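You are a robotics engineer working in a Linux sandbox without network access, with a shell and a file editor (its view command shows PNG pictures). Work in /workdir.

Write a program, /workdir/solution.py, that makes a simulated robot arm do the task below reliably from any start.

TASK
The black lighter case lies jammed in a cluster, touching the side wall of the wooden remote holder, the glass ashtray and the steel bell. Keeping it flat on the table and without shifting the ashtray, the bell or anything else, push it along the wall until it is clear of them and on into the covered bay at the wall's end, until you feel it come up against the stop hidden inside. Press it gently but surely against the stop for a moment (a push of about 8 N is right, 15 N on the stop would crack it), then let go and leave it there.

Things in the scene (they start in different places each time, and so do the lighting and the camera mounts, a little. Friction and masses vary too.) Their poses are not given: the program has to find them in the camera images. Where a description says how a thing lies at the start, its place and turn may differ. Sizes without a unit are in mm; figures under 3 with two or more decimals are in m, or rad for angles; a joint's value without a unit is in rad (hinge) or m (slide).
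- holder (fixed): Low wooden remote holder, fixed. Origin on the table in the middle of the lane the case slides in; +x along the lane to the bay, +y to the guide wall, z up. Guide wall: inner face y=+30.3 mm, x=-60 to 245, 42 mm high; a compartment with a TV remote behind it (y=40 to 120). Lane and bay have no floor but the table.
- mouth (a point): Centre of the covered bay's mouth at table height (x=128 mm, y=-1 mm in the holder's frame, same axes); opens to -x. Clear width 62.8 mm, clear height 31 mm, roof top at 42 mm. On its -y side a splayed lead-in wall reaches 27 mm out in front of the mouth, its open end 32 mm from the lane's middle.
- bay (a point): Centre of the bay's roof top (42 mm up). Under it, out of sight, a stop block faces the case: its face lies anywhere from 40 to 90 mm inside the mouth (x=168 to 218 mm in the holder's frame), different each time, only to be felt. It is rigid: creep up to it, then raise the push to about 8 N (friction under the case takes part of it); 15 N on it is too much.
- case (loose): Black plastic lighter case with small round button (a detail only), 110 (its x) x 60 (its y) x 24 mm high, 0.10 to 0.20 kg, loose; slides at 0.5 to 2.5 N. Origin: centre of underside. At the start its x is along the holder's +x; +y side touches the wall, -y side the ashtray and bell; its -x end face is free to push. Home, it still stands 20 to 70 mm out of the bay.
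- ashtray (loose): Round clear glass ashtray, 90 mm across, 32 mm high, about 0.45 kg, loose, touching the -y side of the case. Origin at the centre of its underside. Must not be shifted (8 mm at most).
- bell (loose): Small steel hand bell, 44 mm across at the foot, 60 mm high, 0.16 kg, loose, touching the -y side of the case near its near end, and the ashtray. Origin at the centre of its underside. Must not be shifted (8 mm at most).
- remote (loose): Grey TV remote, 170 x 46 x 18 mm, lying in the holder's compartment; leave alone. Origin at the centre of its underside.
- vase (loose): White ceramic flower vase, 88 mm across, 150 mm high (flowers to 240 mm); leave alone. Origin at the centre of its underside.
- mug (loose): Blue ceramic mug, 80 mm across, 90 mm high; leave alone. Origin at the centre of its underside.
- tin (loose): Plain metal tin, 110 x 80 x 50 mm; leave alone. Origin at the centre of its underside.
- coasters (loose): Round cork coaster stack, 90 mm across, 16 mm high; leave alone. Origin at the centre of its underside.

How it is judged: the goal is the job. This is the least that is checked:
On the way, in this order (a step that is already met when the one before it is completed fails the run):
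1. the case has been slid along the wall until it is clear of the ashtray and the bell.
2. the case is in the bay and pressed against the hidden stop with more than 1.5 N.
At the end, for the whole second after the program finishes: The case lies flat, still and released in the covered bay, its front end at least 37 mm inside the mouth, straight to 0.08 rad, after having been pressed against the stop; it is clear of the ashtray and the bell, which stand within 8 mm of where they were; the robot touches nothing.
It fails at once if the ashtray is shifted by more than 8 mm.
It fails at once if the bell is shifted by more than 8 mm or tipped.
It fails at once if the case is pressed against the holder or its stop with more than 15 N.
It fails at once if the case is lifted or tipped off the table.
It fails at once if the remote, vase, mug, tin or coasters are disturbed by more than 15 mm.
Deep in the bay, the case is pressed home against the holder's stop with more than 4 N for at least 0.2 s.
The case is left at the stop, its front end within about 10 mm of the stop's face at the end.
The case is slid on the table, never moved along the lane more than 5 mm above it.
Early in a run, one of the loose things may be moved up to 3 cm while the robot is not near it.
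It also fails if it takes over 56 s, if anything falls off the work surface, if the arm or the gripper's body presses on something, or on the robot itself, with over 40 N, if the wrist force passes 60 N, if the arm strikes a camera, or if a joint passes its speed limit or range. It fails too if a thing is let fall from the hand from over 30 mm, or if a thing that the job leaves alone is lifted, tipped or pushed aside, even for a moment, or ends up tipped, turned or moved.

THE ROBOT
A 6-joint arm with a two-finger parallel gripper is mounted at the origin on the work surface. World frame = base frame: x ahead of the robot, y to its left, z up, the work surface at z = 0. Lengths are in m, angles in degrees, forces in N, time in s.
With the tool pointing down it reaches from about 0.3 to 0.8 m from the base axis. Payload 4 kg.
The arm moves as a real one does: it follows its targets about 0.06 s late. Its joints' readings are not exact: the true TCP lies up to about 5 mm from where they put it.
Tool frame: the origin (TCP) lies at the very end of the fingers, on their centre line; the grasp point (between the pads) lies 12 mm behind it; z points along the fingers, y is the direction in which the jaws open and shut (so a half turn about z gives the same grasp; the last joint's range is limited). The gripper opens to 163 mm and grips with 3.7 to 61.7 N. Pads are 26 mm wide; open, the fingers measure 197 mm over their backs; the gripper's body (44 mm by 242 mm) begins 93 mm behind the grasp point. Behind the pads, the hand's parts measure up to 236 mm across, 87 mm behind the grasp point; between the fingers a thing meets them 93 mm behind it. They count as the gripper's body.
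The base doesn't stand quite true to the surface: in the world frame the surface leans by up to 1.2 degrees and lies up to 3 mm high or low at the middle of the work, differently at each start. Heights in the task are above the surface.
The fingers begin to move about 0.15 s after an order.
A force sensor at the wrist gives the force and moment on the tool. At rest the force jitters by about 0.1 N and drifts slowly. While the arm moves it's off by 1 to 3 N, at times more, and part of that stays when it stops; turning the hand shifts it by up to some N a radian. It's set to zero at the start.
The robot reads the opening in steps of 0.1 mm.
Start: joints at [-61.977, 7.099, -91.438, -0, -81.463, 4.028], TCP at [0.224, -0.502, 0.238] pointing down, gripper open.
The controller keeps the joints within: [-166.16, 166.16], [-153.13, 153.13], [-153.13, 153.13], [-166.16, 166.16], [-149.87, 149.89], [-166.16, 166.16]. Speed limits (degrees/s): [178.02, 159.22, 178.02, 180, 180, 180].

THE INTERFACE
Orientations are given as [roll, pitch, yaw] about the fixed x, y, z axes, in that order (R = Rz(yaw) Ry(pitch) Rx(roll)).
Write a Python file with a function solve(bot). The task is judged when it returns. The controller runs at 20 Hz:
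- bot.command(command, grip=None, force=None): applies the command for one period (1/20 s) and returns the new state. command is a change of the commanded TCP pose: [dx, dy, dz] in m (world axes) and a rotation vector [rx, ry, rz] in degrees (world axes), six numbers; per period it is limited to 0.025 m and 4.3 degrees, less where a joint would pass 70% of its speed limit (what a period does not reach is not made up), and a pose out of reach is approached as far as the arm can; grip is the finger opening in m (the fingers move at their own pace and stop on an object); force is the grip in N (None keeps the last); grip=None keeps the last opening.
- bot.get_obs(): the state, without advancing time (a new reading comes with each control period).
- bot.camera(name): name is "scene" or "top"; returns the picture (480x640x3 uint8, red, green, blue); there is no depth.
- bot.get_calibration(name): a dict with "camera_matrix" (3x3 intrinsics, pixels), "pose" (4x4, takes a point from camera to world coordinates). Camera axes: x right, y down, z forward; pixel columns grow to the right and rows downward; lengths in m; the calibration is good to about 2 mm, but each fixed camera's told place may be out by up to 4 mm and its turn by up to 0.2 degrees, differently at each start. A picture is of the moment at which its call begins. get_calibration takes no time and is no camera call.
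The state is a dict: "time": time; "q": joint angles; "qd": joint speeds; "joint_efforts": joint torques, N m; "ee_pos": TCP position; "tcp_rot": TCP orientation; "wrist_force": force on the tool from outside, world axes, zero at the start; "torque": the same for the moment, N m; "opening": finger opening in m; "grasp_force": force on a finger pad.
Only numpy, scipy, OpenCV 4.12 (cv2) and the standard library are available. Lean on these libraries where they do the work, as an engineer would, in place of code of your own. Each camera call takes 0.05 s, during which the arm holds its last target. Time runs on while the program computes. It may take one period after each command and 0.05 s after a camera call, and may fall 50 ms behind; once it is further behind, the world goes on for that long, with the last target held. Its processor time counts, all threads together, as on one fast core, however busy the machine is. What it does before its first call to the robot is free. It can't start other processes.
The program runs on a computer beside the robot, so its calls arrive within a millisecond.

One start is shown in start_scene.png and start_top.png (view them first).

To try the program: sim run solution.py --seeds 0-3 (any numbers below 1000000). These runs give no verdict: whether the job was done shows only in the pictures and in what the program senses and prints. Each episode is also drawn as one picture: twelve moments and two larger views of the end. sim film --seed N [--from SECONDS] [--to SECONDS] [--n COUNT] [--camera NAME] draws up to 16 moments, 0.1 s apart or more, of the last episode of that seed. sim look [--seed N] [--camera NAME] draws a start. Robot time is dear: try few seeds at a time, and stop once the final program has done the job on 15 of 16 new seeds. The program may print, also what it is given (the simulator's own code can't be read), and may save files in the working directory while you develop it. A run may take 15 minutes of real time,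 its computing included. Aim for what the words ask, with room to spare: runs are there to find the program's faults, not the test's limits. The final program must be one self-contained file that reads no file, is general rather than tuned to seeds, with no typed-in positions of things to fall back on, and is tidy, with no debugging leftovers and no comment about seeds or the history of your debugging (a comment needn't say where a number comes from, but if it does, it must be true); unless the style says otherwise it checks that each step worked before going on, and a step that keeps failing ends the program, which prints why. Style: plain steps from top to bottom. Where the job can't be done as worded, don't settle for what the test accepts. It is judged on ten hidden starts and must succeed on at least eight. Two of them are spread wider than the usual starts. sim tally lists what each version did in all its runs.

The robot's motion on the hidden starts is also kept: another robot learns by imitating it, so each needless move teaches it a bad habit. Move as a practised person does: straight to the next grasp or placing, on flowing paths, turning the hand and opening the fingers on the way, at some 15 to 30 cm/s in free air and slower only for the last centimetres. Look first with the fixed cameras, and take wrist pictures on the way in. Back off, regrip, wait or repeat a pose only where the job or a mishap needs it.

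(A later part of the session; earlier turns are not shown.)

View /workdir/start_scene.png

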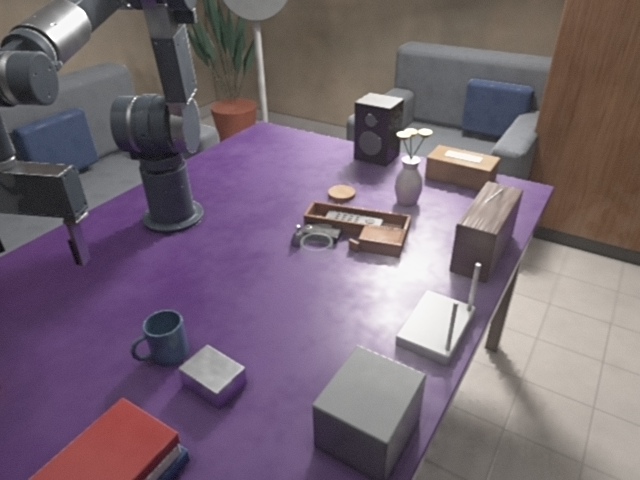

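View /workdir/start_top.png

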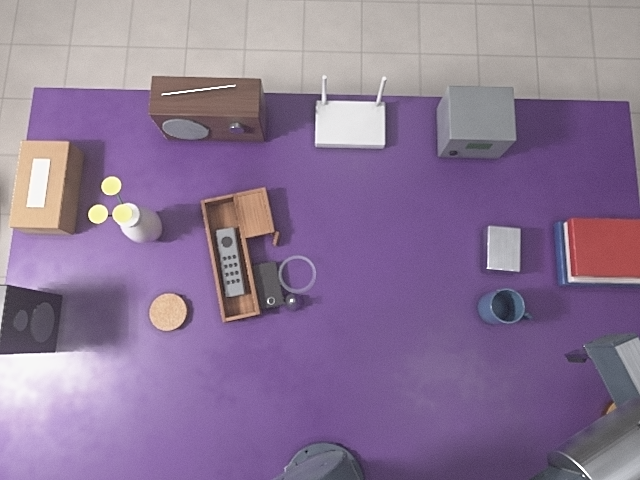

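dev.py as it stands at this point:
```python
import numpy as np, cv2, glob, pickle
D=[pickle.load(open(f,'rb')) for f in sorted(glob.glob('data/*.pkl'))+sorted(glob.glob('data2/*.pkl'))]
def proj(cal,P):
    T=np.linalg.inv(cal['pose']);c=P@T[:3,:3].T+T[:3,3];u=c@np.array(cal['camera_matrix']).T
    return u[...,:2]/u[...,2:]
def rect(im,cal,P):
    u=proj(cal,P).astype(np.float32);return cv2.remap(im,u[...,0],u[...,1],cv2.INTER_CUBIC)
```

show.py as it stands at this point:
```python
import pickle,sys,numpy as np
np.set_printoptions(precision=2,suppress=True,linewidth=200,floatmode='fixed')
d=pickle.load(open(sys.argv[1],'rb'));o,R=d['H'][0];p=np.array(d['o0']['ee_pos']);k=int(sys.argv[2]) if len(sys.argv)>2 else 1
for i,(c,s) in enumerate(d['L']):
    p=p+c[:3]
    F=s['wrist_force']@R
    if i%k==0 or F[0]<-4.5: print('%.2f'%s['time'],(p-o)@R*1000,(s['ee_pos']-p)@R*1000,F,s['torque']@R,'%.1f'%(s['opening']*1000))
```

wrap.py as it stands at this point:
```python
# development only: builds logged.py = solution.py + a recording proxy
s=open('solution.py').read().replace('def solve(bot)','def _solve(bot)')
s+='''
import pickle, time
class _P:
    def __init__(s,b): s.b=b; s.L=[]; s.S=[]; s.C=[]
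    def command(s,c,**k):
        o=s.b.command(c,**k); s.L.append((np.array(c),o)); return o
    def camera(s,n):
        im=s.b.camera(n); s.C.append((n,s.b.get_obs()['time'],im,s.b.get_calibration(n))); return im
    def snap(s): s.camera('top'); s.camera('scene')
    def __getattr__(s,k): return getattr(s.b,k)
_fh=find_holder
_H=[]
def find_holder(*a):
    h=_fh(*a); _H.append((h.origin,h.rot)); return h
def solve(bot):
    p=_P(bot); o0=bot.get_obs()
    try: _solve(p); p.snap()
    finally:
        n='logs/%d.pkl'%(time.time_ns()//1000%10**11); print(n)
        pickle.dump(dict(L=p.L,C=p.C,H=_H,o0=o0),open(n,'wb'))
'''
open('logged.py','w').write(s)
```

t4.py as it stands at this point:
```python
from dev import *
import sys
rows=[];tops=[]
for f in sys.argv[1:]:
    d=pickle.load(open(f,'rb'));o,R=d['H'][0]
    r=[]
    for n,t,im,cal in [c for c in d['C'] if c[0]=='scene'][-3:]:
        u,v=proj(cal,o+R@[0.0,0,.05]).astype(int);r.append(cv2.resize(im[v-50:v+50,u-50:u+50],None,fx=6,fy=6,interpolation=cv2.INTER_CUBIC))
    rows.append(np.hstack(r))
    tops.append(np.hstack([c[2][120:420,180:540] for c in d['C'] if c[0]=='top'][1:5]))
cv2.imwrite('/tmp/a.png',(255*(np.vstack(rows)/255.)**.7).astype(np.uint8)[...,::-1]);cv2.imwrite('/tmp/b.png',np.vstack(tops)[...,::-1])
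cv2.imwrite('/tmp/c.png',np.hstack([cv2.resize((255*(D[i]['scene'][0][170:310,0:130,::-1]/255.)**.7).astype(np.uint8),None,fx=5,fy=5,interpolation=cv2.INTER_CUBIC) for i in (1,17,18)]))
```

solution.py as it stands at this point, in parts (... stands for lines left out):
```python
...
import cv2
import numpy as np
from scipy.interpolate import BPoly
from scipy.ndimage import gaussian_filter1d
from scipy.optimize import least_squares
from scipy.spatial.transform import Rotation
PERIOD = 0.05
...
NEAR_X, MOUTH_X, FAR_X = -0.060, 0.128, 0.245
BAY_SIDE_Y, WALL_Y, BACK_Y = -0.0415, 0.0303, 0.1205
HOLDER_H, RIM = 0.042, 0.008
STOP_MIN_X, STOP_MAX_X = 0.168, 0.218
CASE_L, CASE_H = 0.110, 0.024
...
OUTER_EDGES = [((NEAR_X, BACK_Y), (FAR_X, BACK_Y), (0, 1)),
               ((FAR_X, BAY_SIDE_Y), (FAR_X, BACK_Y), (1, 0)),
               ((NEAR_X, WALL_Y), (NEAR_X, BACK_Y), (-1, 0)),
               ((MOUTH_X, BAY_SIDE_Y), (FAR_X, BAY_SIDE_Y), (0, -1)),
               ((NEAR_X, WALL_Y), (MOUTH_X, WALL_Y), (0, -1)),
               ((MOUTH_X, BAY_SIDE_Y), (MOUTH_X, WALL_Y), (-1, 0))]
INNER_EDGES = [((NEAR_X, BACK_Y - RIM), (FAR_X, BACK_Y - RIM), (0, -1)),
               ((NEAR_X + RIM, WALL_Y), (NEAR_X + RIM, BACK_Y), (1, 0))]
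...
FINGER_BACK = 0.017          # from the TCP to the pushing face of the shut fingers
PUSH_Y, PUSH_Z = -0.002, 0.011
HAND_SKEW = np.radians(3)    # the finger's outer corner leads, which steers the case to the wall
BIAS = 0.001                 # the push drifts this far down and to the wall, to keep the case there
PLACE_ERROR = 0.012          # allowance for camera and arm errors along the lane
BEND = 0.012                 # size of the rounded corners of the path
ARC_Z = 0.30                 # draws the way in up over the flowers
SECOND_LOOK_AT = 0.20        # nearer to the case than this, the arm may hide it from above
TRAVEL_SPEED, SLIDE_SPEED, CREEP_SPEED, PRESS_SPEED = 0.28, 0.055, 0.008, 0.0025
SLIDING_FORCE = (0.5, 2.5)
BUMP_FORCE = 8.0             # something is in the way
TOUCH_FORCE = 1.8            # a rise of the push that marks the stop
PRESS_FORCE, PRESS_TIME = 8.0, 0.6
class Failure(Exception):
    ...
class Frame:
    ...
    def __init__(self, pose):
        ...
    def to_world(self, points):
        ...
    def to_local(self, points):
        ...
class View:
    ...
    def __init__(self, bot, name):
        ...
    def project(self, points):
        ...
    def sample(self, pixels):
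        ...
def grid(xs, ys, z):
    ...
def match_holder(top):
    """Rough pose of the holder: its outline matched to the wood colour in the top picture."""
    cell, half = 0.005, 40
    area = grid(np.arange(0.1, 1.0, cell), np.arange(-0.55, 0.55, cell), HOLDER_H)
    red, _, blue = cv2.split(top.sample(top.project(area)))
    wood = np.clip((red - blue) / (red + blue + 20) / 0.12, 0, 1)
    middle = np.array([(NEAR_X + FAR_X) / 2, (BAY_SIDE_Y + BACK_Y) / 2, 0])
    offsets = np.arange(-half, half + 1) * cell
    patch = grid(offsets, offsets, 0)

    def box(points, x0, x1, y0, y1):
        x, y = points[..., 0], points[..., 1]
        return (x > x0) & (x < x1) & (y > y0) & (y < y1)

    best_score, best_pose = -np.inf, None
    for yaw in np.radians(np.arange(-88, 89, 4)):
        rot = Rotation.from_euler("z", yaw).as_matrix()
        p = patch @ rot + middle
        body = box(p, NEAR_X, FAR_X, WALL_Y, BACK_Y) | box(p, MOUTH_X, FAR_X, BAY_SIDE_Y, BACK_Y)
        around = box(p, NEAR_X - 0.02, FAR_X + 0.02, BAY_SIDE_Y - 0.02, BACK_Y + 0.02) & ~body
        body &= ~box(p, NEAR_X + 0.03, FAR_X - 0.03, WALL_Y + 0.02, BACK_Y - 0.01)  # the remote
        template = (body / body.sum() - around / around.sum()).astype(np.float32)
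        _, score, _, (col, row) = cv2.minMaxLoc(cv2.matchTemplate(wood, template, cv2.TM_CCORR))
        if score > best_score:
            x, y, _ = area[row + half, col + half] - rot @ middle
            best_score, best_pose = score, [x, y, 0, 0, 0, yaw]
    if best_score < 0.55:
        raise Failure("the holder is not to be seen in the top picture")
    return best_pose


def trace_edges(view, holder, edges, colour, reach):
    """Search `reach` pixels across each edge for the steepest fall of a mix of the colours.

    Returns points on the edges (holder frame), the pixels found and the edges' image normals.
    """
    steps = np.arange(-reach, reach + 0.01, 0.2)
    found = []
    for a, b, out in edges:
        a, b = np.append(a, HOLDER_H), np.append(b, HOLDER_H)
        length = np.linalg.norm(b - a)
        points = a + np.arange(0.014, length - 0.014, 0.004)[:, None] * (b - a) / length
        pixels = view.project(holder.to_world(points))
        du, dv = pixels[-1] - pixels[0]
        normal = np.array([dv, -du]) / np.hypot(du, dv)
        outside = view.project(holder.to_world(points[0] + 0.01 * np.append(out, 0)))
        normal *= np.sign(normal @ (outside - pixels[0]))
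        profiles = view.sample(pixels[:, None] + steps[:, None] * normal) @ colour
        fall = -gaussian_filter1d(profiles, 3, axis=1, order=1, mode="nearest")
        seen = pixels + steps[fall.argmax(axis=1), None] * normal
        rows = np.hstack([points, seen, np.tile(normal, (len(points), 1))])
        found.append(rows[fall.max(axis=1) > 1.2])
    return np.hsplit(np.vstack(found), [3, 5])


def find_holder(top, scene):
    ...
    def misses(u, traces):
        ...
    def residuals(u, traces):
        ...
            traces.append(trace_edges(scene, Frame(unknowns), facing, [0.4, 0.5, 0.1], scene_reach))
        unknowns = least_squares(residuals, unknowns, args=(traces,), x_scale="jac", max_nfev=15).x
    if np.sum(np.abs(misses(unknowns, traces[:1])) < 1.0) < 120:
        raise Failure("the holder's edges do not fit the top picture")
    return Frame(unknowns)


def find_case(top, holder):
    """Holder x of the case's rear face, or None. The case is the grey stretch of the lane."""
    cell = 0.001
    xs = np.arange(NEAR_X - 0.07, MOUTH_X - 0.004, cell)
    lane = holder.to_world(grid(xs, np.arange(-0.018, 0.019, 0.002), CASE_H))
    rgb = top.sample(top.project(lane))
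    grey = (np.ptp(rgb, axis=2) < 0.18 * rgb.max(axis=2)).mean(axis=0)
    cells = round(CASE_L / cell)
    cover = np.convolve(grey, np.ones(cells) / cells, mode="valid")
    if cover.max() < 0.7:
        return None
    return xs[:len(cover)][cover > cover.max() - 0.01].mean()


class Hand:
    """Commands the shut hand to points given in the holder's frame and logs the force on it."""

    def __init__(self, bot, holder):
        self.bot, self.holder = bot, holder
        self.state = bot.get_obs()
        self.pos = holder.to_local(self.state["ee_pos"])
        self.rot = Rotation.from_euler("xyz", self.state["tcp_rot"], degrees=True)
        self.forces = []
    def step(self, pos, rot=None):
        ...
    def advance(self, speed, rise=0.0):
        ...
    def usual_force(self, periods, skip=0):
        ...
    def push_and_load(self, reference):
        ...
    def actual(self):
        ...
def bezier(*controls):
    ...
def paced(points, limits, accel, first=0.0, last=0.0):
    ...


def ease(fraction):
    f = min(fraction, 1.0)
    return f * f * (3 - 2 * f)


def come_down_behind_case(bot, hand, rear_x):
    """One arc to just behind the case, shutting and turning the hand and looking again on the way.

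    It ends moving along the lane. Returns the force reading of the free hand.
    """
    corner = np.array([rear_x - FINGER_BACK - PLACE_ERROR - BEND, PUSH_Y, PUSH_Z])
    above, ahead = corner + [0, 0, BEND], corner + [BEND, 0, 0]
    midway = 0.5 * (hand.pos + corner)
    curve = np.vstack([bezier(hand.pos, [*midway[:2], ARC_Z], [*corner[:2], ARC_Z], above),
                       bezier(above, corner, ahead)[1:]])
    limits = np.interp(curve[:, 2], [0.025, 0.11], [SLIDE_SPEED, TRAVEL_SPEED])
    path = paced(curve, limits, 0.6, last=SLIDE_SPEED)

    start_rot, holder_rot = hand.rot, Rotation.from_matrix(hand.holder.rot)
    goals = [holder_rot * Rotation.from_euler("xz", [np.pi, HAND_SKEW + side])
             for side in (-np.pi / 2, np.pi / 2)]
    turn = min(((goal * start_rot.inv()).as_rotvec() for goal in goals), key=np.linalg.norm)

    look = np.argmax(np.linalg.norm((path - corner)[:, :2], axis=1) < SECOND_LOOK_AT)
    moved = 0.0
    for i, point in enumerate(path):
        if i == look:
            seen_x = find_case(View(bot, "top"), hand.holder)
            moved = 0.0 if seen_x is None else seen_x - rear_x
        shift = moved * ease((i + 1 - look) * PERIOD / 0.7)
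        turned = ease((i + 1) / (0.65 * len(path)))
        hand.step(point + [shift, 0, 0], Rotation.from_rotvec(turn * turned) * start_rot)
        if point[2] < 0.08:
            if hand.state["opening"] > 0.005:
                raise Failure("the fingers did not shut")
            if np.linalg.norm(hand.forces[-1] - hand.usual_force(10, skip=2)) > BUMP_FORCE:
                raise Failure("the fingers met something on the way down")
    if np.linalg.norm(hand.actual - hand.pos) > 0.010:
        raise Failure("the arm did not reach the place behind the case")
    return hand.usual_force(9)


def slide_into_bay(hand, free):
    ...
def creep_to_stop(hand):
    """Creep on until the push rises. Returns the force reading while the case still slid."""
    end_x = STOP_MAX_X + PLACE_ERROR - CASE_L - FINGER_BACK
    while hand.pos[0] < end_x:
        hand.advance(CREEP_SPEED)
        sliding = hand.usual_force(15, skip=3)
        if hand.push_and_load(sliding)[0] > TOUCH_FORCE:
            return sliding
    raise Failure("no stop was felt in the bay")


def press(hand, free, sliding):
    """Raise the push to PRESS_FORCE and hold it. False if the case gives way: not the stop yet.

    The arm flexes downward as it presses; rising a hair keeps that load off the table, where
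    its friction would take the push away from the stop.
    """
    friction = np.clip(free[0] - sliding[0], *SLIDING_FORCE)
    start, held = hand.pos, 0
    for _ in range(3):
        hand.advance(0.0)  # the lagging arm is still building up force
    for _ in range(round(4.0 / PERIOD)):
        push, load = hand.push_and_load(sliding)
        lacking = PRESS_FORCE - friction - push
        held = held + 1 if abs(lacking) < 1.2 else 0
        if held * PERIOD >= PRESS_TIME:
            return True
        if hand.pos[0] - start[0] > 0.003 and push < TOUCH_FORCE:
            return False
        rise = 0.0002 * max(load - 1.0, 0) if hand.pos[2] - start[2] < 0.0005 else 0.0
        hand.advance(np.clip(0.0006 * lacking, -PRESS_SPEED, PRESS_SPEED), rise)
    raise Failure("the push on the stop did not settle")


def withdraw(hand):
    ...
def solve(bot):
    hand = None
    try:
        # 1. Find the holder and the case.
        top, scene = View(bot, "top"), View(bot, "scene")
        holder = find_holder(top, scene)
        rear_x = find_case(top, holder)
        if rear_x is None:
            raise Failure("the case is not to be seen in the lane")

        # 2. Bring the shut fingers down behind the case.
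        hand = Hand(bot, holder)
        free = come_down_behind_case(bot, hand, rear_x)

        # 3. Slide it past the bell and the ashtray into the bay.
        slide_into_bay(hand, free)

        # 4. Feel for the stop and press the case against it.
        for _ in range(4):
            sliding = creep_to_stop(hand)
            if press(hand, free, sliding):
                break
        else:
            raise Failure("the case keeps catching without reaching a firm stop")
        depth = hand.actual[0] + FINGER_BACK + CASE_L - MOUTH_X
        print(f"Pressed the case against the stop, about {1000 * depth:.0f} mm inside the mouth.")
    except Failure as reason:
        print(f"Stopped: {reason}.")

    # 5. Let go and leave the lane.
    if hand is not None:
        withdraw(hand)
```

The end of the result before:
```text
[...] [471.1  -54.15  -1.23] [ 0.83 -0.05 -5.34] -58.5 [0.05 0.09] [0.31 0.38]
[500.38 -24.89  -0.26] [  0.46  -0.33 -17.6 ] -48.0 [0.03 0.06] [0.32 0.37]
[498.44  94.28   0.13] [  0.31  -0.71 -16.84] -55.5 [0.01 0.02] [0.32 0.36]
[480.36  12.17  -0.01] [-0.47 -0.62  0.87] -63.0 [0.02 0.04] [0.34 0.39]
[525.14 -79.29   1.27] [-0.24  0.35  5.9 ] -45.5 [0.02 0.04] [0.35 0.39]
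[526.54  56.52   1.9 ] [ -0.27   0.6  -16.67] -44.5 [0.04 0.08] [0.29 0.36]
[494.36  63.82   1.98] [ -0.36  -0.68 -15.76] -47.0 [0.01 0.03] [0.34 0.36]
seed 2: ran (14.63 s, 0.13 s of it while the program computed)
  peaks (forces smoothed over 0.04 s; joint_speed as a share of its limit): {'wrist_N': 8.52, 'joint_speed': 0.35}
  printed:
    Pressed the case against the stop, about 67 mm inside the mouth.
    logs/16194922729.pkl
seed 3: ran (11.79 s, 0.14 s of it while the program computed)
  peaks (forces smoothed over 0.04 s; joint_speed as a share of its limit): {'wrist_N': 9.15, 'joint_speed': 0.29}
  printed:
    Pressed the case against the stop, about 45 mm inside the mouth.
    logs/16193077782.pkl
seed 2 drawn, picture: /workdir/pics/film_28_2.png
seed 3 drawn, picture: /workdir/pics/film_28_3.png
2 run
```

```bash
cd /workdir; cat > plot.py <<'E'
from dev import *
import sys
rows=[]
for f in sys.argv[1:]:
    d=pickle.load(open(f,'rb'));o,R=d['H'][0]
    t=np.array([s['time'] for c,s in d['L']]);F=np.array([s['wrist_force'] for c,s in d['L']])@R;T=np.array([s['torque'] for c,s in d['L']])@R;P=(np.array([s['ee_pos'] for c,s in d['L']])-o)@R
    i0=np.argmax(P[:,2]<.02);F=F-np.median(F[i0-5:i0+4],0);T=T-np.median(T[i0-5:i0+4],0)
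    im=np.full((240,1000,3),255,np.uint8)
    for v in (-4,0,4,8,12):cv2.line(im,(0,180-v*13),(1000,180-v*13),(200,200,200))
    for y,c in((-F[:,0],(255,0,0)),(F[:,1],(0,170,0)),(F[:,2],(0,0,255)),(T[:,1]/.19,(0,0,0))):
        cv2.polylines(im,[np.c_[t*55,180-y*13].astype(np.int32)],0,c,1,cv2.LINE_AA)
    for x in(.099,.128):
        k=np.argmax((P[:,0]+.127>x)&(P[:,2]<.02));cv2.line(im,(int(t[k]*55),0),(int(t[k]*55),240),(200,150,200))
    cv2.putText(im,f[5:],(5,15),0,.45,(0,0,0))
    sc=[c for c in d['C'] if c[0]=='scene'];g=lambda c:rect(c[2],c[3],np.dstack([*np.meshgrid(np.arange(-.12,.2,.001),np.arange(.08,-.16,-.001)),np.full((240,320),.03)])@R.T+o)
    a,b=g(sc[0]),g(sc[-1]);rows.append(np.hstack([im,b,np.clip(128+2*(b.astype(int)-a),0,255).astype(np.uint8)]))
    push=-F[:,0];k=push.argmax()
    print(f,'peak %.1f'%push.max(),'time>6N %.2f'%((push>6).sum()*.05),'Fz while >6N: med %.1f last %.1f'%(np.median(F[push>6,2]),F[push>6,2][-4]) if (push>6).sum()>4 else '','slide max %.1f'%(T[i0:,1][P[i0:,0]<.028]/.19).max())
cv2.imwrite('/tmp/a.png',np.vstack(rows)[...,::-1])
E
python3 plot.py logs/16194922729.pkl logs/16193077782.pkl; python3 show.py logs/16193077782.pkl | tail -75 | cut -c1-100
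```

View /tmp/a.png

```text
logs/16194922729.pkl peak 7.5 time>6N 1.15 Fz while >6N: med 2.6 last 2.8 slide max 0.8
logs/16193077782.pkl peak 7.3 time>6N 1.05 Fz while >6N: med 4.4 last 4.6 slide max 0.6
6.64 [37.00 -1.00 10.00] [-0.22 -0.48  0.83] [-0.54  0.12  0.71] [-0.02  0.12 -0.00] 0.5
6.69 [37.40 -1.00 10.00] [-0.23 -0.48  0.82] [-0.68  0.18  0.41] [-0.03  0.12 -0.01] 0.5
6.74 [37.80 -1.00 10.00] [-0.22 -0.48  0.83] [-0.39 -0.12  0.58] [-0.03  0.13 -0.01] 0.5
6.79 [38.20 -1.00 10.00] [-0.22 -0.48  0.82] [-0.41 -0.13  0.30] [-0.03  0.13 -0.01] 0.5
6.84 [38.60 -1.00 10.00] [-0.22 -0.48  0.83] [-0.73 -0.26  0.07] [-0.03  0.12 -0.01] 0.5
6.89 [39.00 -1.00 10.00] [-0.22 -0.48  0.82] [-0.52 -0.49  0.03] [-0.03  0.12 -0.00] 0.5
6.94 [39.40 -1.00 10.00] [-0.22 -0.48  0.82] [-0.80 -0.21  0.30] [-0.03  0.12 -0.01] 0.5
6.99 [39.80 -1.00 10.00] [-0.22 -0.48  0.82] [-0.26 -0.51  0.11] [-0.03  0.13 -0.01] 0.5
7.04 [40.20 -1.00 10.00] [-0.22 -0.48  0.82] [-0.66 -0.83  0.38] [-0.03  0.12 -0.01] 0.5
7.09 [40.60 -1.00 10.00] [-0.22 -0.48  0.82] [-0.23 -0.55  0.61] [-0.03  0.13 -0.01] 0.5
7.14 [41.00 -1.00 10.00] [-0.22 -0.48  0.82] [-0.48 -0.38 -0.08] [-0.03  0.12 -0.01] 0.5
7.19 [41.40 -1.00 10.00] [-0.22 -0.48  0.82] [-0.73 -0.51  0.33] [-0.03  0.12 -0.01] 0.5
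7.24 [41.80 -1.00 10.00] [-0.22 -0.48  0.82] [-0.13 -0.42  0.19] [-0.02  0.12 -0.01] 0.5
7.29 [42.20 -1.00 10.00] [-0.22 -0.48  0.82] [-0.88 -0.68  0.24] [-0.03  0.12 -0.00] 0.5
7.34 [42.60 -1.00 10.00] [-0.22 -0.47  0.82] [-0.65 -0.61  0.60] [-0.03  0.13 -0.01] 0.5
7.39 [43.00 -1.00 10.00] [-0.22 -0.48  0.82] [-0.75 -0.47  0.27] [-0.02  0.12 -0.01] 0.5
7.44 [43.40 -1.00 10.00] [-0.22 -0.47  0.82] [-0.76 -0.34  0.29] [-0.03  0.12 -0.01] 0.5
7.49 [43.80 -1.00 10.00] [-0.22 -0.48  0.82] [-0.52 -0.56  0.36] [-0.02  0.12 -0.02] 0.5
7.54 [44.20 -1.00 10.00] [-0.22 -0.48  0.82] [-0.36 -0.48  0.35] [-0.03  0.12 -0.01] 0.5
7.59 [44.60 -1.00 10.00] [-0.22 -0.48  0.82] [-0.65 -0.59  0.33] [-0.03  0.11 -0.02] 0.5
7.64 [45.00 -1.00 10.00] [-0.22 -0.48  0.82] [-0.75 -0.52  0.34] [-0.02  0.12 -0.00] 0.5
7.69 [45.40 -1.00 10.00] [-0.22 -0.48  0.81] [-0.75 -0.46  0.25] [-0.02  0.12 -0.01] 0.5
7.74 [45.80 -1.00 10.00] [-0.26 -0.48  0.81] [-1.53 -0.53  0.97] [-0.02  0.35 -0.02] 0.5
7.79 [46.20 -1.00 10.00] [-0.62 -0.46  0.78] [-3.11 -0.55  2.45] [-0.06  0.58 -0.05] 0.5
7.84 [46.20 -1.00 10.00] [-0.58 -0.46  0.74] [-4.95 -0.39  4.75] [-0.06  0.94 -0.05] 0.5
7.89 [46.20 -1.00 10.00] [-0.55 -0.47  0.72] [-5.99 -0.04  6.08] [-0.05  1.15 -0.07] 0.5
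7.94 [46.20 -1.00 10.00] [-0.56 -0.46  0.71] [-5.88 -0.35  5.89] [-0.06  1.11 -0.07] 0.5
7.99 [46.27 -1.00 10.04] [-0.62 -0.46  0.66] [-5.57 -0.22  5.75] [-0.05  1.10 -0.06] 0.5
8.04 [46.35 -1.00 10.09] [-0.70 -0.46  0.62] [-5.66 -0.12  5.87] [-0.06  1.11 -0.06] 0.5
8.09 [46.42 -1.00 10.13] [-0.78 -0.47  0.57] [-5.65 -0.28  5.87] [-0.05  1.10 -0.07] 0.5
8.14 [46.50 -1.00 10.18] [-0.86 -0.46  0.54] [-5.33 -0.23  5.19] [-0.05  1.04 -0.06] 0.5
8.19 [46.58 -1.00 10.22] [-0.94 -0.46  0.56] [-5.43 -0.66  2.88] [-0.04  1.10 -0.06] 0.5
8.24 [46.66 -1.00 10.23] [-1.03 -0.46  0.55] [-5.46 -0.35  2.59] [-0.04  1.10 -0.06] 0.5
8.29 [46.74 -1.00 10.25] [-1.10 -0.47  0.52] [-5.73 -0.22  3.67] [-0.04  1.15 -0.07] 0.5
8.34 [46.82 -1.00 10.27] [-1.17 -0.47  0.49] [-6.07 -0.36  3.89] [-0.03  1.22 -0.07] 0.5
8.39 [46.88 -1.00 10.30] [-1.22 -0.47  0.47] [-6.35 -0.44  4.04] [-0.03  1.27 -0.07] 0.5
8.44 [46.93 -1.00 10.32] [-1.28 -0.46  0.45] [-6.35 -0.04  4.04] [-0.02  1.30 -0.07] 0.5
8.49 [46.99 -1.00 10.35] [-1.33 -0.47  0.43] [-6.65 -0.21  3.82] [-0.03  1.32 -0.07] 0.5
8.54 [47.03 -1.00 10.37] [-1.38 -0.47  0.40] [-6.75 -0.28  3.91] [-0.01  1.35 -0.08] 0.5
8.59 [47.07 -1.00 10.40] [-1.41 -0.47  0.38] [-6.67 -0.17  3.58] [-0.02  1.36 -0.07] 0.5
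8.64 [47.12 -1.00 10.42] [-1.45 -0.47  0.36] [-7.04 -0.12  3.71] [-0.01  1.37 -0.07] 0.5
8.69 [47.15 -1.00 10.45] [-1.49 -0.47  0.34] [-6.82 -0.03  3.51] [-0.01  1.38 -0.08] 0.5
8.74 [47.19 -1.00 10.47] [-1.52 -0.46  0.33] [-6.81 -0.00  3.42] [-0.01  1.40 -0.07] 0.5
8.79 [47.23 -1.00 10.49] [-1.57 -0.47  0.31] [-6.82  0.03  3.45] [-0.01  1.41 -0.08] 0.5
8.84 [47.27 -1.00 10.51] [-1.61 -0.47  0.29] [-7.22 -0.08  3.22] [-0.01  1.43 -0.07] 0.5
8.89 [47.30 -1.00 10.51] [-1.63 -0.47  0.29] [-7.03  0.01  3.16] [ 0.00  1.44 -0.08] 0.5
8.94 [47.33 -1.00 10.51] [-1.67 -0.47  0.29] [-7.22  0.02  3.53] [-0.00  1.47 -0.08] 0.5
8.99 [47.36 -1.00 10.51] [-1.69 -0.47  0.29] [-7.30  0.08  3.70] [-0.01  1.49 -0.08] 0.5
9.04 [47.39 -1.00 10.51] [-1.71 -0.47  0.29] [-7.56  0.05  3.94] [ 0.01  1.51 -0.07] 0.5
9.09 [47.40 -1.00 10.51] [-1.73 -0.47  0.28] [-7.73 -0.05  3.95] [ 0.00  1.54 -0.08] 0.5
9.14 [47.42 -1.00 10.51] [-1.75 -0.47  0.28] [-7.79 -0.15  3.88] [-0.00  1.55 -0.08] 0.5
9.19 [47.43 -1.00 10.51] [-1.75 -0.47  0.28] [-7.77 -0.16  4.10] [-0.01  1.56 -0.08] 0.5
9.24 [47.44 -1.00 10.51] [-1.76 -0.47  0.29] [-7.89 -0.08  4.03] [-0.00  1.57 -0.08] 0.5
9.29 [47.45 -1.00 10.51] [-1.78 -0.47  0.28] [-7.90 -0.06  4.16] [-0.00  1.58 -0.08] 0.5
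9.34 [47.45 -1.00 10.51] [-1.77 -0.47  0.29] [-8.00 -0.04  4.06] [ 0.00  1.58 -0.08] 0.5
9.39 [47.46 -1.00 10.51] [-1.78 -0.47  0.29] [-7.92  0.01  4.05] [ 0.00  1.59 -0.09] 0.5
9.44 [46.99 -1.00 10.51] [-1.31 -0.47  0.28] [-7.84 -0.02  4.12] [ 0.01  1.58 -0.08] 0.5
9.49 [45.58 -1.00 10.51] [ 0.10 -0.47  0.28] [-7.93 -0.03  4.03] [ 0.00  1.59 -0.08] 0.5
9.54 [43.25 -1.00 10.55] [ 2.33 -0.46  0.33] [-2.55 -0.45 -0.12] [-0.02  0.59 -0.03] 0.5
9.59 [39.98 -1.00 10.82] [ 5.01 -0.42  0.22] [ 0.28 -0.53  0.13] [ 0.00 -0.03  0.00] 0.5
9.64 [36.02 -1.00 12.14] [ 6.70 -0.28 -0.90] [ 0.56  0.40 -0.33] [-0.00 -0.05 -0.00] 0.5
9.69 [32.80 -1.00 16.06] [ 5.56 -0.02 -4.10] [-0.24 -1.12 -0.33] [ 0.01  0.05 -0.00] 0.5
9.74 [31.14 -1.00 21.90] [ 2.73  0.25 -7.44] [ 0.57 -0.83 -0.66] [0.00 0.04 0.00] 0.5
9.79 [30.30 -1.00 28.84] [-0.50  0.48 -9.17] [-1.82  0.75 -1.21] [0.00 0.10 0.01] 0.5
9.84 [29.88 -1.00 36.08] [-1.42  0.54 -8.75] [-0.68 -0.96 -0.29] [0.01 0.07 0.00] 0.5
9.89 [29.66 -1.00 43.33] [-1.27  0.52 -7.81] [ 0.38 -0.73 -0.51] [-0.00  0.04 -0.00] 0.5
9.94 [29.55 -1.00 50.59] [-1.00  0.48 -7.09] [-0.39 -1.11  0.42] [0.00 0.03 0.00] 0.5
9.99 [29.49 -1.00 57.57] [-0.53  0.44 -6.39] [-0.13 -0.46 -2.39] [ 0.00  0.03 -0.00] 0.5
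10.04 [29.47 -1.00 63.65] [-0.03  0.38 -5.25] [-0.01  1.06 -0.62] [ 0.00  0.02 -0.01] 0.5
10.09 [29.46 -1.00 68.81] [ 0.48  0.34 -3.95] [ 0.44  0.23 -0.29] [0.00 0.01 0.00] 0.5
10.14 [29.46 -1.00 73.00] [ 0.87  0.30 -2.70] [-0.77  0.38  0.04] [-0.00  0.01 -0.00] 0.5
10.19 [29.46 -1.00 76.26] [ 1.02  0.27 -1.69] [0.14 0.11 0.08] [0.00 0.01 0.00] 0.5
10.24 [29.46 -1.00 78.62] [ 0.95  0.27 -0.92] [ 0.75 -1.08  0.08] [0.01 0.01 0.00] 0.5
10.29 [29.46 -1.00 79.61] [0.77 0.16 0.19] [ 0.03 -1.12  0.71] [ 0.01  0.01 -0.00] 0.5
10.34 [29.46 -1.00 80.51] [0.61 0.01 0.34] [-0.20 -0.42 -0.27] [0.00 0.01 0.00] 0.5
```

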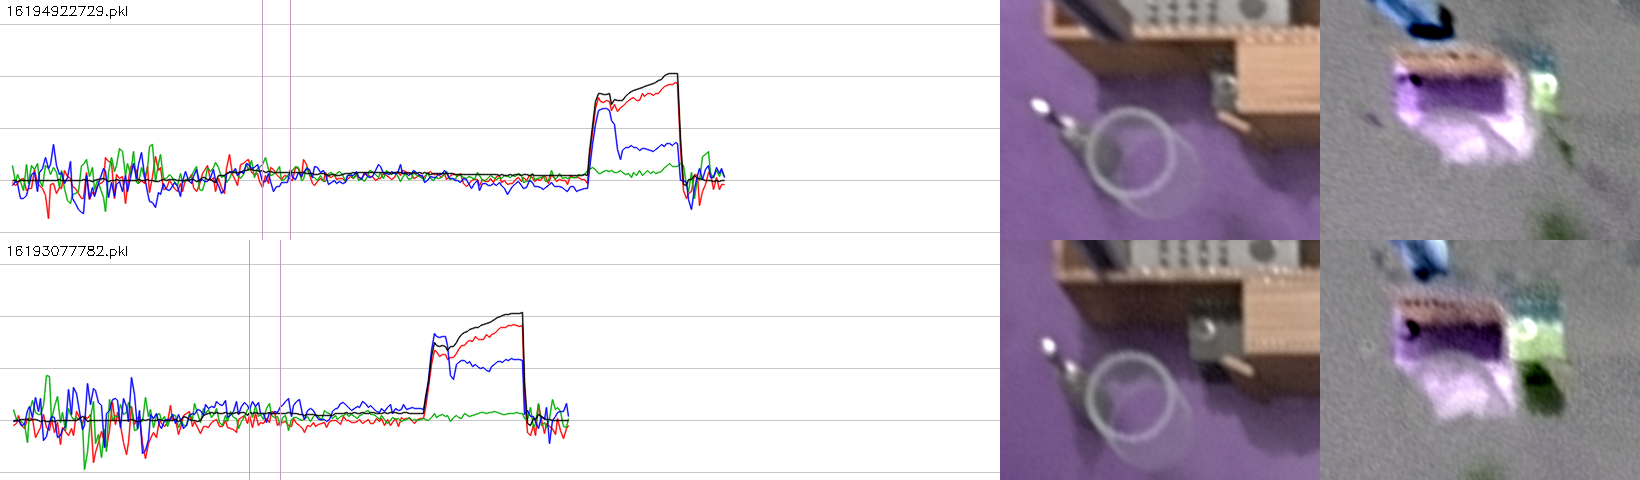

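```bash
cd /workdir; python3 - <<'E'
s=open('solution.py').read()
s=s.replace('''        hand.advance(CREEP_SPEED)
        sliding = hand.usual_force(15, skip=3)
        if hand.push_and_load(sliding)[0] > TOUCH_FORCE:
            return sliding
''','''        sliding = hand.usual_force(15, skip=3)
        if hand.push_and_load(sliding)[0] > TOUCH_FORCE:
            return sliding
        hand.advance(CREEP_SPEED)
''')
s=s.replace('''    start, held = hand.pos, 0
    for _ in range(3):''','''    touch_x, highest_z, held = hand.actual[0], hand.pos[2] + 0.0012, 0
    for _ in range(2):''')
s=s.replace("if hand.pos[0] - start[0] > 0.003 and push < TOUCH_FORCE:","if hand.actual[0] - touch_x > 0.002:")
s=s.replace("rise = 0.0002 * max(load - 1.0, 0) if hand.pos[2] - start[2] < 0.0005 else 0.0","rise = 0.0005 * max(load - 1.0, 0) if hand.pos[2] < highest_z else 0.0")
s=s.replace("0.0006 * lacking","0.0009 * lacking").replace("abs(lacking) < 1.2","abs(lacking) < 1.0")
s=s.replace('''        for _ in range(4):
            sliding = creep''','''        for _ in range(6):
            sliding = creep''')
open('solution.py','w').write(s)
E
python3 wrap.py; sim run logged.py --seeds 4-9 | tee r.log; python3 plot.py $(grep -o 'logs/.*pkl' r.log)
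```

View /tmp/a.png

```text
seed 4: ran (15.09 s, 0.09 s of it while the program computed)
  peaks (forces smoothed over 0.04 s; joint_speed as a share of its limit): {'wrist_N': 8.14, 'joint_speed': 0.36}
  printed:
    Pressed the case against the stop, about 71 mm inside the mouth.
    logs/16260553973.pkl
seed 5: ran (11.42 s, 0.23 s of it while the program computed)
  peaks (forces smoothed over 0.04 s; joint_speed as a share of its limit): {'wrist_N': 8.73, 'joint_speed': 0.33}
  printed:
    Pressed the case against the stop, about 42 mm inside the mouth.
    logs/16257633309.pkl
seed 6: ran (16.82 s, 0.12 s of it while the program computed)
  peaks (forces smoothed over 0.04 s; joint_speed as a share of its limit): {'wrist_N': 8.02, 'joint_speed': 0.31}
  printed:
    Pressed the case against the stop, about 89 mm inside the mouth.
    logs/16261638331.pkl
seed 7: ran (12.92 s, 0.07 s of it while the program computed)
  peaks (forces smoothed over 0.04 s; joint_speed as a share of its limit): {'wrist_N': 7.79, 'joint_speed': 0.34}
  printed:
    Pressed the case against the stop, about 55 mm inside the mouth.
    logs/16258335266.pkl
seed 8: ran (16.56 s, 0.06 s of it while the program computed)
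  peaks (forces smoothed over 0.04 s; joint_speed as a share of its limit): {'wrist_N': 7.55, 'joint_speed': 0.28}
  printed:
    Pressed the case against the stop, about 80 mm inside the mouth.
    logs/16274233900.pkl
seed 9: ran (14.3 s, 0.1 s of it while the program computed)
  peaks (forces smoothed over 0.04 s; joint_speed as a share of its limit): {'wrist_N': 7.52, 'joint_speed': 0.25}
  printed:
    Pressed the case against the stop, about 72 mm inside the mouth.
    logs/16273505653.pkl
seed 4 drawn, picture: /workdir/pics/film_34_4.png
seed 5 drawn, picture: /workdir/pics/film_34_5.png
seed 6 drawn, picture: /workdir/pics/film_34_6.png
seed 7 drawn, picture: /workdir/pics/film_34_7.png
seed 8 drawn, picture: /workdir/pics/film_34_8.png
seed 9 drawn, picture: /workdir/pics/film_34_9.png
6 run
logs/16260553973.pkl peak 7.8 time>6N 0.80 Fz while >6N: med 1.6 last 1.4 slide max 1.8
logs/16257633309.pkl peak 7.7 time>6N 0.90 Fz while >6N: med 3.4 last 3.1 slide max 1.0
logs/16261638331.pkl peak 7.6 time>6N 1.00 Fz while >6N: med 1.8 last 1.7 slide max 2.1
logs/16258335266.pkl peak 7.6 time>6N 1.10 Fz while >6N: med 1.6 last 1.5 slide max 0.5
logs/16274233900.pkl peak 7.9 time>6N 1.15 Fz while >6N: med 1.7 last 1.2 slide max 1.5
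logs/16273505653.pkl peak 7.5 time>6N 0.75 Fz while >6N: med 1.2 last 1.2 slide max 0.4
```

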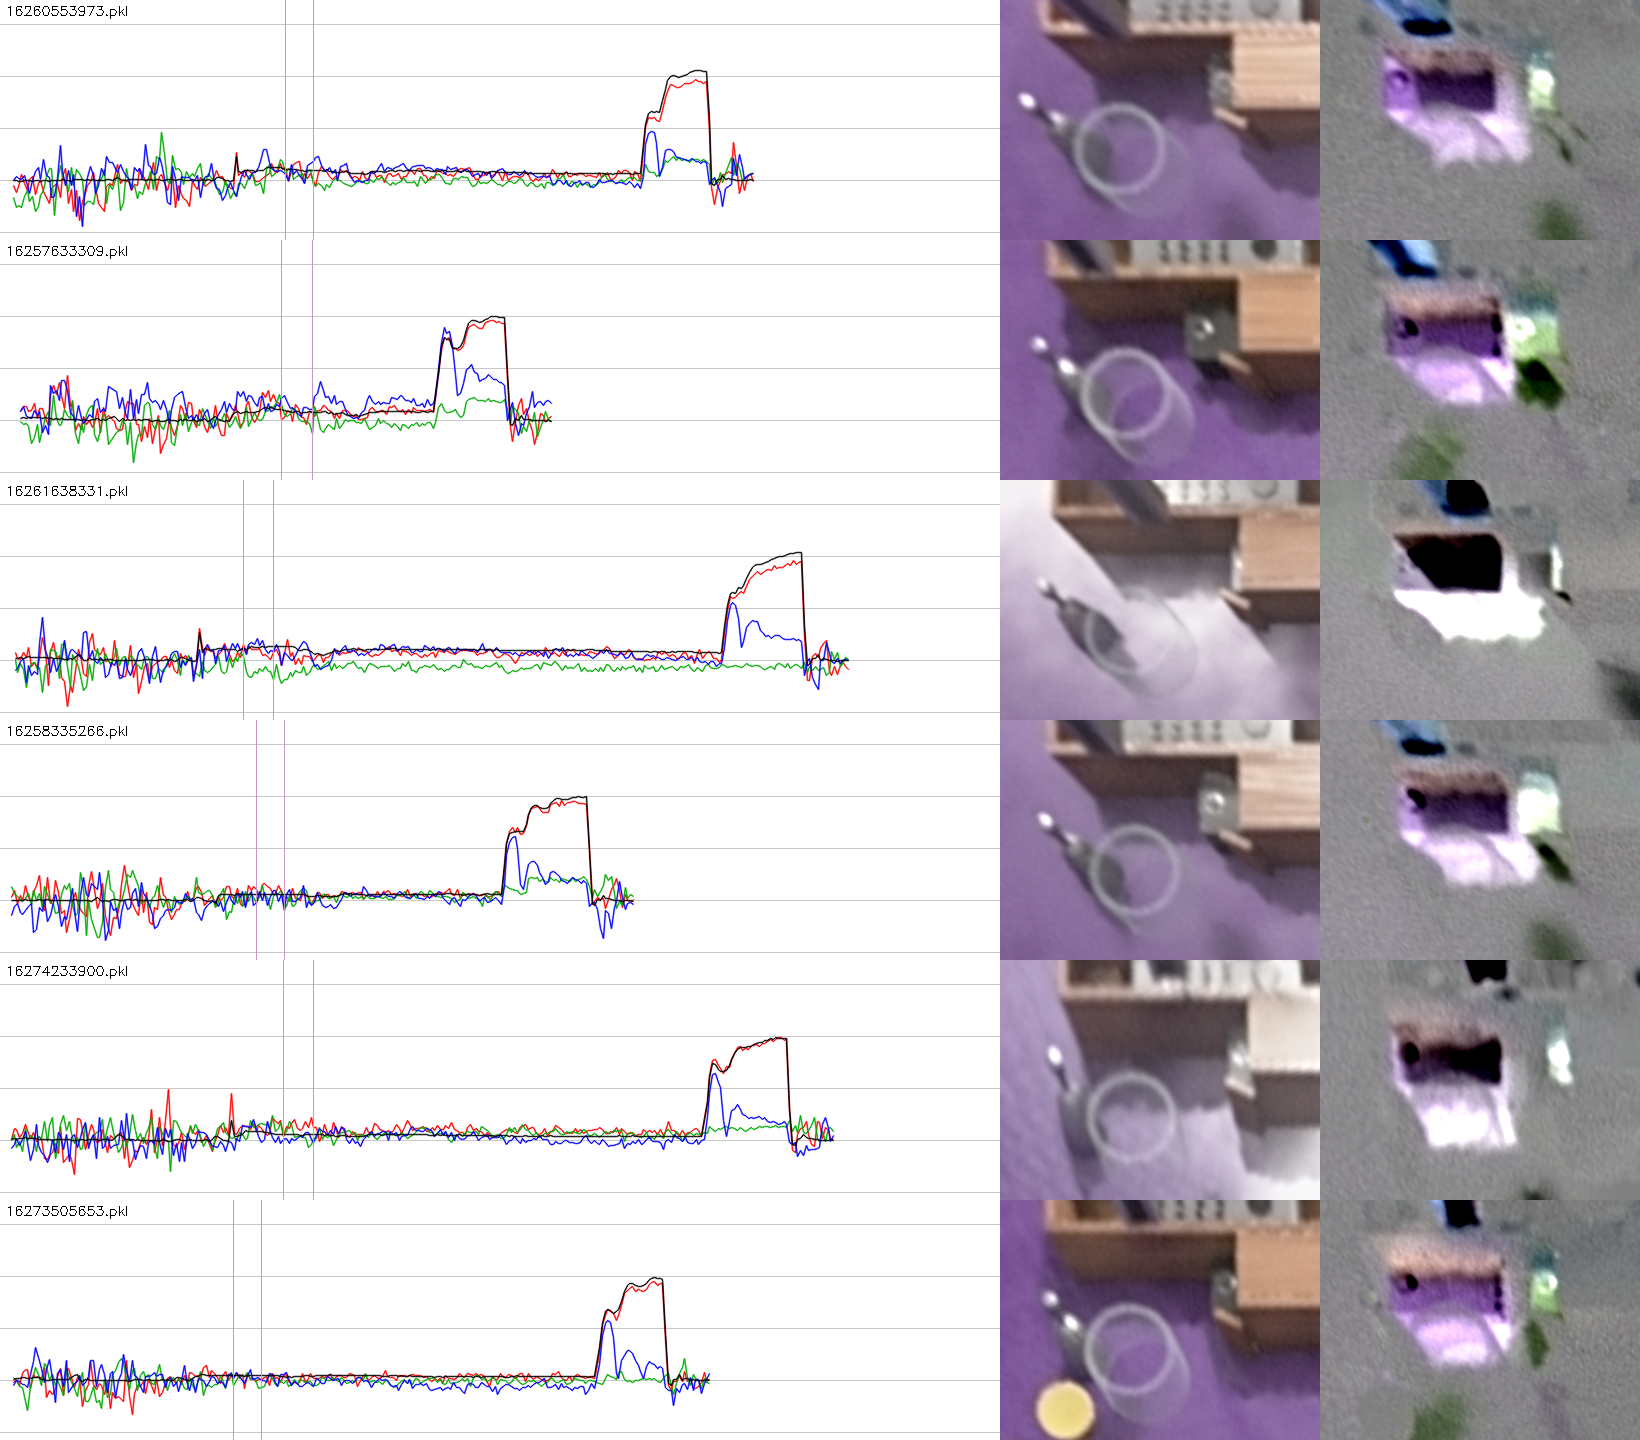

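```bash
cd /workdir; cp solution.py old.py; python3 - <<'E'
s=open('solution.py').read()
a=s.index('def find_case');b=s.index('class Hand')
s=s[:a]+'''def find_case(top, holder):
    """Holder x of the case's rear face, and how clearly it is seen.

    The case is the colourless stretch of the lane with coloured table at both its ends.
    """
    cell = 0.001
    length, flank = round(CASE_L / cell), 15
    xs = np.arange(NEAR_X - 0.07, MOUTH_X - 0.004, cell)
    lane = holder.to_world(grid(xs, np.arange(-0.018, 0.019, 0.002), CASE_H))
    rgb = top.sample(top.project(lane))
    saturation = np.median(np.ptp(rgb, axis=2) / (rgb.max(axis=2) + 1), axis=0)
    windows = np.lib.stride_tricks.sliding_window_view(saturation, length + 2 * flank)
    behind, on_case, ahead = (w.mean(axis=1) for w in np.hsplit(windows, [flank, flank + length]))
    contrast = np.minimum(behind, ahead) - on_case
    return xs[contrast.argmax() + flank], contrast.max()


'''+s[b:]
s=s.replace("def come_down_behind_case(bot, hand, rear_x):","def come_down_behind_case(bot, hand, rear_x, contrast):")
s=s.replace('''            seen_x = find_case(View(bot, "top"), hand.holder)
            moved = 0.0 if seen_x is None else seen_x - rear_x
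''','''            new_x, new_contrast = find_case(View(bot, "top"), hand.holder)
            if new_contrast > 0.7 * contrast:  # otherwise the arm is in the way
                moved = new_x - rear_x
''')
s=s.replace('''        rear_x = find_case(top, holder)
        if rear_x is None:''','''        rear_x, contrast = find_case(top, holder)
        if contrast < 0.04:''').replace("come_down_behind_case(bot, hand, rear_x)","come_down_behind_case(bot, hand, rear_x, contrast)")
open('solution.py','w').write(s)
E
cat > t6.py <<'E'
from dev import *
import solution as S, old as O
class B:
    def __init__(s,im,cal):s.im,s.cal=im,cal
    def camera(s,n):return s.im
    def get_calibration(s,n):return s.cal
V=lambda im,cal:S.View(B(im,cal),'')
for d in D:
    t=V(*d['top']);h=S.find_holder(t,V(*d['scene']));x,c=S.find_case(t,h)
    # harsh variants: dim, washed out
    r=[]
    for f in (lambda a:a*.45,lambda a:a*.5+110,lambda a:a*[1.1,1,.85],lambda a:a*[.88,1,1.12]):
        g=lambda k:V(np.clip(f(d[k][0].astype(float)),0,255).astype(np.uint8),d[k][1])
        try:
            h2=S.find_holder(g('top'),g('scene'));x2,c2=S.find_case(g('top'),h2);r.append('%.1f/%.0f/%.2f'%(np.linalg.norm(h2.origin-h.origin)*1e3,(x2-x)*1e3,c2))
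        except S.Failure as e:r.append(str(e)[:22])
    print('%.0f %.0f %.2f'%(O.find_case(t,h)*1e3,x*1e3,c),r)
for f in sorted(glob.glob('logs/*.pkl')):
    d=pickle.load(open(f,'rb'));h=S.Frame(np.zeros(6));h.origin,h.rot=d['H'][0]
    print(f,['%.0f %.2f'%(lambda x,c:(x*1e3,c))(*S.find_case(V(c[2],c[3]),h)) for c in d['C'] if c[0]=='top'])
E
python3 t6.py
```

```text
-48 -47 0.32 ['0.2/1/0.32', '0.0/2/0.09', 'the holder is not to b', '1.9/2/0.19']
-55 -54 0.30 ['0.1/0/0.30', 'the holder is not to b', 'the holder is not to b', '2.2/2/0.18']
-57 -57 0.27 ['0.3/0/0.27', '0.1/-4/0.08', 'the holder is not to b', '8.5/8/0.16']
-44 -45 0.30 ['0.2/0/0.30', '0.1/2/0.09', 'the holder is not to b', '1.9/1/0.18']
-56 -55 0.30 ['0.2/0/0.29', '0.1/2/0.08', 'the holder is not to b', '1.3/1/0.19']
-48 -48 0.31 ['0.0/0/0.31', 'the holder is not to b', 'the holder is not to b', '1.0/1/0.19']
-58 -57 0.29 ['0.1/0/0.28', 'the holder is not to b', 'the holder is not to b', '3.3/1/0.16']
-53 -52 0.24 ['0.2/0/0.24', '0.1/2/0.08', 'the holder is not to b', '0.9/0/0.15']
-58 -56 0.29 ['0.4/0/0.29', '0.1/1/0.08', 'the holder is not to b', '1.3/1/0.18']
-48 -48 0.27 ['1.0/-1/0.27', '0.6/-3/0.07', 'the holder is not to b', '1.5/0/0.17']
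-63 -62 0.27 ['0.2/0/0.27', '0.1/2/0.08', 'the holder is not to b', '1.4/1/0.17']
-47 -45 0.28 ['0.1/0/0.28', '0.1/0/0.08', 'the holder is not to b', '1.1/1/0.18']
-60 -60 0.28 ['0.7/0/0.28', '0.5/-1/0.07', 'the holder is not to b', '2.1/1/0.16']
-45 -44 0.26 ['0.2/0/0.26', 'the holder is not to b', 'the holder is not to b', 'the holder is not to b']
-54 -55 0.30 ['0.2/0/0.30', 'the holder is not to b', 'the holder is not to b', '1.8/1/0.17']
-62 -62 0.24 ['0.2/0/0.24', 'the holder is not to b', 'the holder is not to b', 'the holder is not to b']
-65 -65 0.29 ['0.2/0/0.29', '0.1/-2/0.08', 'the holder is not to b', '1.8/1/0.17']
-58 -57 0.26 ["the holder's edges do ", 'the holder is not to b', 'the holder is not to b', 'the holder is not to b']
-48 -47 0.29 ['0.2/1/0.29', '0.1/2/0.08', 'the holder is not to b', '1.8/2/0.19']
-55 -55 0.29 ['0.1/0/0.28', '0.2/-1/0.07', 'the holder is not to b', "the holder's edges do "]
-63 -62 0.31 ['0.3/0/0.31', '0.1/2/0.09', 'the holder is not to b', '1.6/1/0.19']
-45 -45 0.31 ['0.1/0/0.31', '0.2/2/0.10', 'the holder is not to b', '2.1/-2/0.20']
-44 -43 0.25 ['0.3/0/0.25', '0.0/2/0.08', 'the holder is not to b', '1.4/1/0.16']
-47 -47 0.31 ['0.2/0/0.31', '0.1/3/0.09', 'the holder is not to b', '1.5/1/0.18']
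logs/15991761696.pkl ['-57 0.27', '-57 0.28', '-57 0.28', '-57 0.28', '-45 0.09', '-28 0.07']
logs/15993248919.pkl ['-45 0.30', '-45 0.30', '-45 0.30', '-53 0.07', '-29 0.07', '-23 0.01']
logs/16193077782.pkl ['-54 0.30', '-54 0.30', '-98 0.02']
logs/16194922729.pkl ['-47 0.32', '-46 0.31', '-85 0.06']
logs/16257633309.pkl ['-57 0.29', '-57 0.29', '-51 0.05']
logs/16258335266.pkl ['-48 0.31', '-47 0.31', '-31 0.01']
logs/16260553973.pkl ['-55 0.30', '-55 0.29', '-115 0.05']
logs/16261638331.pkl ['-52 0.24', '-52 0.25', '-41 0.00']
logs/16273505653.pkl ['-47 0.28', '-45 0.27', '-47 0.07']
logs/16274233900.pkl ['-56 0.29', '-55 0.28', '-1 0.05']
```

```bash
cd /workdir; python3 - <<'E'
s=open('solution.py').read()
s=s.replace('''    wood = np.clip((red - blue) / (red + blue + 20) / 0.12, 0, 1)
''','''    warmth = (red - blue) / (red + blue + 20)
    table, warmest = np.percentile(warmth, [40, 98])
    wood = np.clip(((warmth - table) / (warmest - table) - 0.4) / 0.3, 0, 1)
''').replace("fall.max(axis=1) > 1.2","fall.max(axis=1) > 0.7").replace("best_score < 0.55","best_score < 0.45")
open('solution.py','w').write(s)
E
python3 t6.py | head -24
```

```text
Traceback (most recent call last):
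  File "/workdir/t6.py", line 9, in <module>
    t=V(*d['top']);h=S.find_holder(t,V(*d['scene']));x,c=S.find_case(t,h)
                     ~~~~~~~~~~~~~^^^^^^^^^^^^^^^^^^
  File "/workdir/solution.py", line 153, in find_holder
    unknowns = np.append(match_holder(top), np.zeros(5))
                         ~~~~~~~~~~~~^^^^^
  File "/workdir/solution.py", line 114, in match_holder
    _, score, _, (col, row) = cv2.minMaxLoc(cv2.matchTemplate(wood, template, cv2.TM_CCORR))
                                            ~~~~~~~~~~~~~~~~~^^^^^^^^^^^^^^^^^^^^^^^^^^^^^^
cv2.error: OpenCV(4.12.0) /io/opencv/modules/imgproc/src/templmatch.cpp:1168: error: (-215:Assertion failed) (depth == CV_8U || depth == CV_32F) && type == _templ.type() && _img.dims() <= 2 in function 'matchTemplate'
```

```bash
cd /workdir; sed -i 's/np.percentile(warmth, \[40, 98\])/np.percentile(warmth, [40, 98]).astype(np.float32)/' solution.py; python3 t6.py | head -24
```

```text
-48 -47 0.32 ['0.2/1/0.32', '0.0/2/0.09', '1.5/0/0.06', '1.9/2/0.19']
-55 -54 0.30 ['0.1/0/0.30', '0.2/0/0.09', '0.6/-1/0.04', '2.3/2/0.18']
-57 -57 0.27 ['0.2/0/0.27', '0.1/-4/0.08', '0.4/-1/0.02', '8.5/8/0.16']
-44 -45 0.30 ['0.2/0/0.30', '0.1/2/0.09', '0.4/-1/0.05', '2.0/1/0.18']
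-56 -55 0.30 ['0.3/0/0.29', '0.1/2/0.08', '0.7/-1/0.05', '1.3/1/0.19']
-48 -48 0.31 ['0.0/0/0.31', '0.0/3/0.09', '0.8/0/0.06', '1.0/1/0.19']
-58 -57 0.29 ['0.0/0/0.28', '0.1/-2/0.07', '0.7/-1/0.03', '3.3/1/0.16']
-53 -52 0.24 ['0.3/0/0.24', '0.1/2/0.08', '0.1/-2/0.05', '0.9/0/0.15']
-58 -56 0.29 ['0.1/0/0.29', '0.2/1/0.08', '0.5/-1/0.04', '1.3/1/0.18']
-48 -48 0.27 ['0.5/-1/0.27', '0.2/-2/0.07', '0.7/-1/0.03', '1.6/0/0.17']
-63 -62 0.27 ['0.2/0/0.27', '0.1/2/0.08', '0.4/-1/0.05', '1.4/1/0.17']
-47 -45 0.28 ['0.1/0/0.28', '0.1/0/0.08', '0.7/-1/0.03', '1.1/1/0.18']
-60 -60 0.28 ['0.6/0/0.28', '0.4/0/0.07', '0.6/0/0.03', '2.1/1/0.16']
-45 -44 0.26 ['0.2/0/0.26', '0.1/-1/0.07', '0.5/-1/0.04', '1.5/1/0.14']
-54 -55 0.30 ['0.2/0/0.30', '0.1/-3/0.08', '0.3/-1/0.04', '5.3/5/0.17']
-62 -62 0.24 ['0.1/0/0.24', '0.1/-1/0.07', '0.6/-1/0.03', '1.2/1/0.15']
-65 -65 0.29 ['0.1/0/0.29', '0.1/-2/0.08', '0.6/-1/0.04', '2.9/2/0.17']
-58 -57 0.26 ['0.1/-1/0.26', '0.1/1/0.08', '0.5/-2/0.06', '1.1/0/0.16']
-48 -47 0.29 ['0.2/1/0.29', '0.1/2/0.08', '0.5/-1/0.06', '1.8/2/0.19']
-55 -55 0.29 ['0.1/0/0.28', '0.2/-1/0.07', '0.6/0/0.03', "the holder's edges do "]
-63 -62 0.31 ['0.2/0/0.31', '0.1/2/0.09', '0.6/-1/0.06', '1.5/1/0.19']
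-45 -45 0.31 ['0.1/0/0.31', '0.2/2/0.10', '0.3/0/0.06', '2.0/-2/0.19']
-44 -43 0.25 ['0.2/0/0.25', '0.0/2/0.08', '0.5/-2/0.05', '1.3/1/0.16']
-47 -47 0.31 ['0.1/0/0.31', '0.1/3/0.09', '0.3/0/0.05', '1.5/1/0.18']
```

```bash
cd /workdir; sed -i 's/contrast < 0.04/contrast < 0.02/' solution.py; sim run solution.py --seeds 100-107 | tee f1.log
```

```text
seed 100: ran (16.81 s, 0.21 s of it while the program computed)
  peaks (forces smoothed over 0.04 s; joint_speed as a share of its limit): {'wrist_N': 7.71, 'joint_speed': 0.36}
  printed:
    Pressed the case against the stop, about 85 mm inside the mouth.
seed 101: ran (12.36 s, 0.16 s of it while the program computed)
  peaks (forces smoothed over 0.04 s; joint_speed as a share of its limit): {'wrist_N': 7.87, 'joint_speed': 0.28}
  printed:
    Pressed the case against the stop, about 54 mm inside the mouth.
seed 102: ran (15.32 s, 0.17 s of it while the program computed)
  peaks (forces smoothed over 0.04 s; joint_speed as a share of its limit): {'wrist_N': 7.47, 'joint_speed': 0.32}
  printed:
    Pressed the case against the stop, about 73 mm inside the mouth.
seed 103: ran (16.67 s, 0.27 s of it while the program computed)
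  peaks (forces smoothed over 0.04 s; joint_speed as a share of its limit): {'wrist_N': 7.95, 'joint_speed': 0.25}
  printed:
    Pressed the case against the stop, about 82 mm inside the mouth.
seed 104: ran (13.31 s, 0.06 s of it while the program computed)
  peaks (forces smoothed over 0.04 s; joint_speed as a share of its limit): {'wrist_N': 7.78, 'joint_speed': 0.34}
  printed:
    Pressed the case against the stop, about 59 mm inside the mouth.
seed 105: ran (13.32 s, 0.12 s of it while the program computed)
  peaks (forces smoothed over 0.04 s; joint_speed as a share of its limit): {'wrist_N': 8.31, 'joint_speed': 0.3}
  printed:
    Pressed the case against the stop, about 58 mm inside the mouth.
seed 106: ran (17.13 s, 0.18 s of it while the program computed)
  peaks (forces smoothed over 0.04 s; joint_speed as a share of its limit): {'wrist_N': 7.27, 'joint_speed': 0.29}
  printed:
    Pressed the case against the stop, about 90 mm inside the mouth.
seed 107: ran (13.85 s, 0.05 s of it while the program computed)
  peaks (forces smoothed over 0.04 s; joint_speed as a share of its limit): {'wrist_N': 7.53, 'joint_speed': 0.26}
  printed:
    Pressed the case against the stop, about 64 mm inside the mouth.
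seed 100 drawn, picture: /workdir/pics/film_42_100.png
seed 101 drawn, picture: /workdir/pics/film_42_101.png
seed 102 drawn, picture: /workdir/pics/film_42_102.png
seed 103 drawn, picture: /workdir/pics/film_42_103.png
seed 104 drawn, picture: /workdir/pics/film_42_104.png
seed 105 drawn, picture: /workdir/pics/film_42_105.png
seed 106 drawn, picture: /workdir/pics/film_42_106.png
seed 107 drawn, picture: /workdir/pics/film_42_107.png
8 run
```

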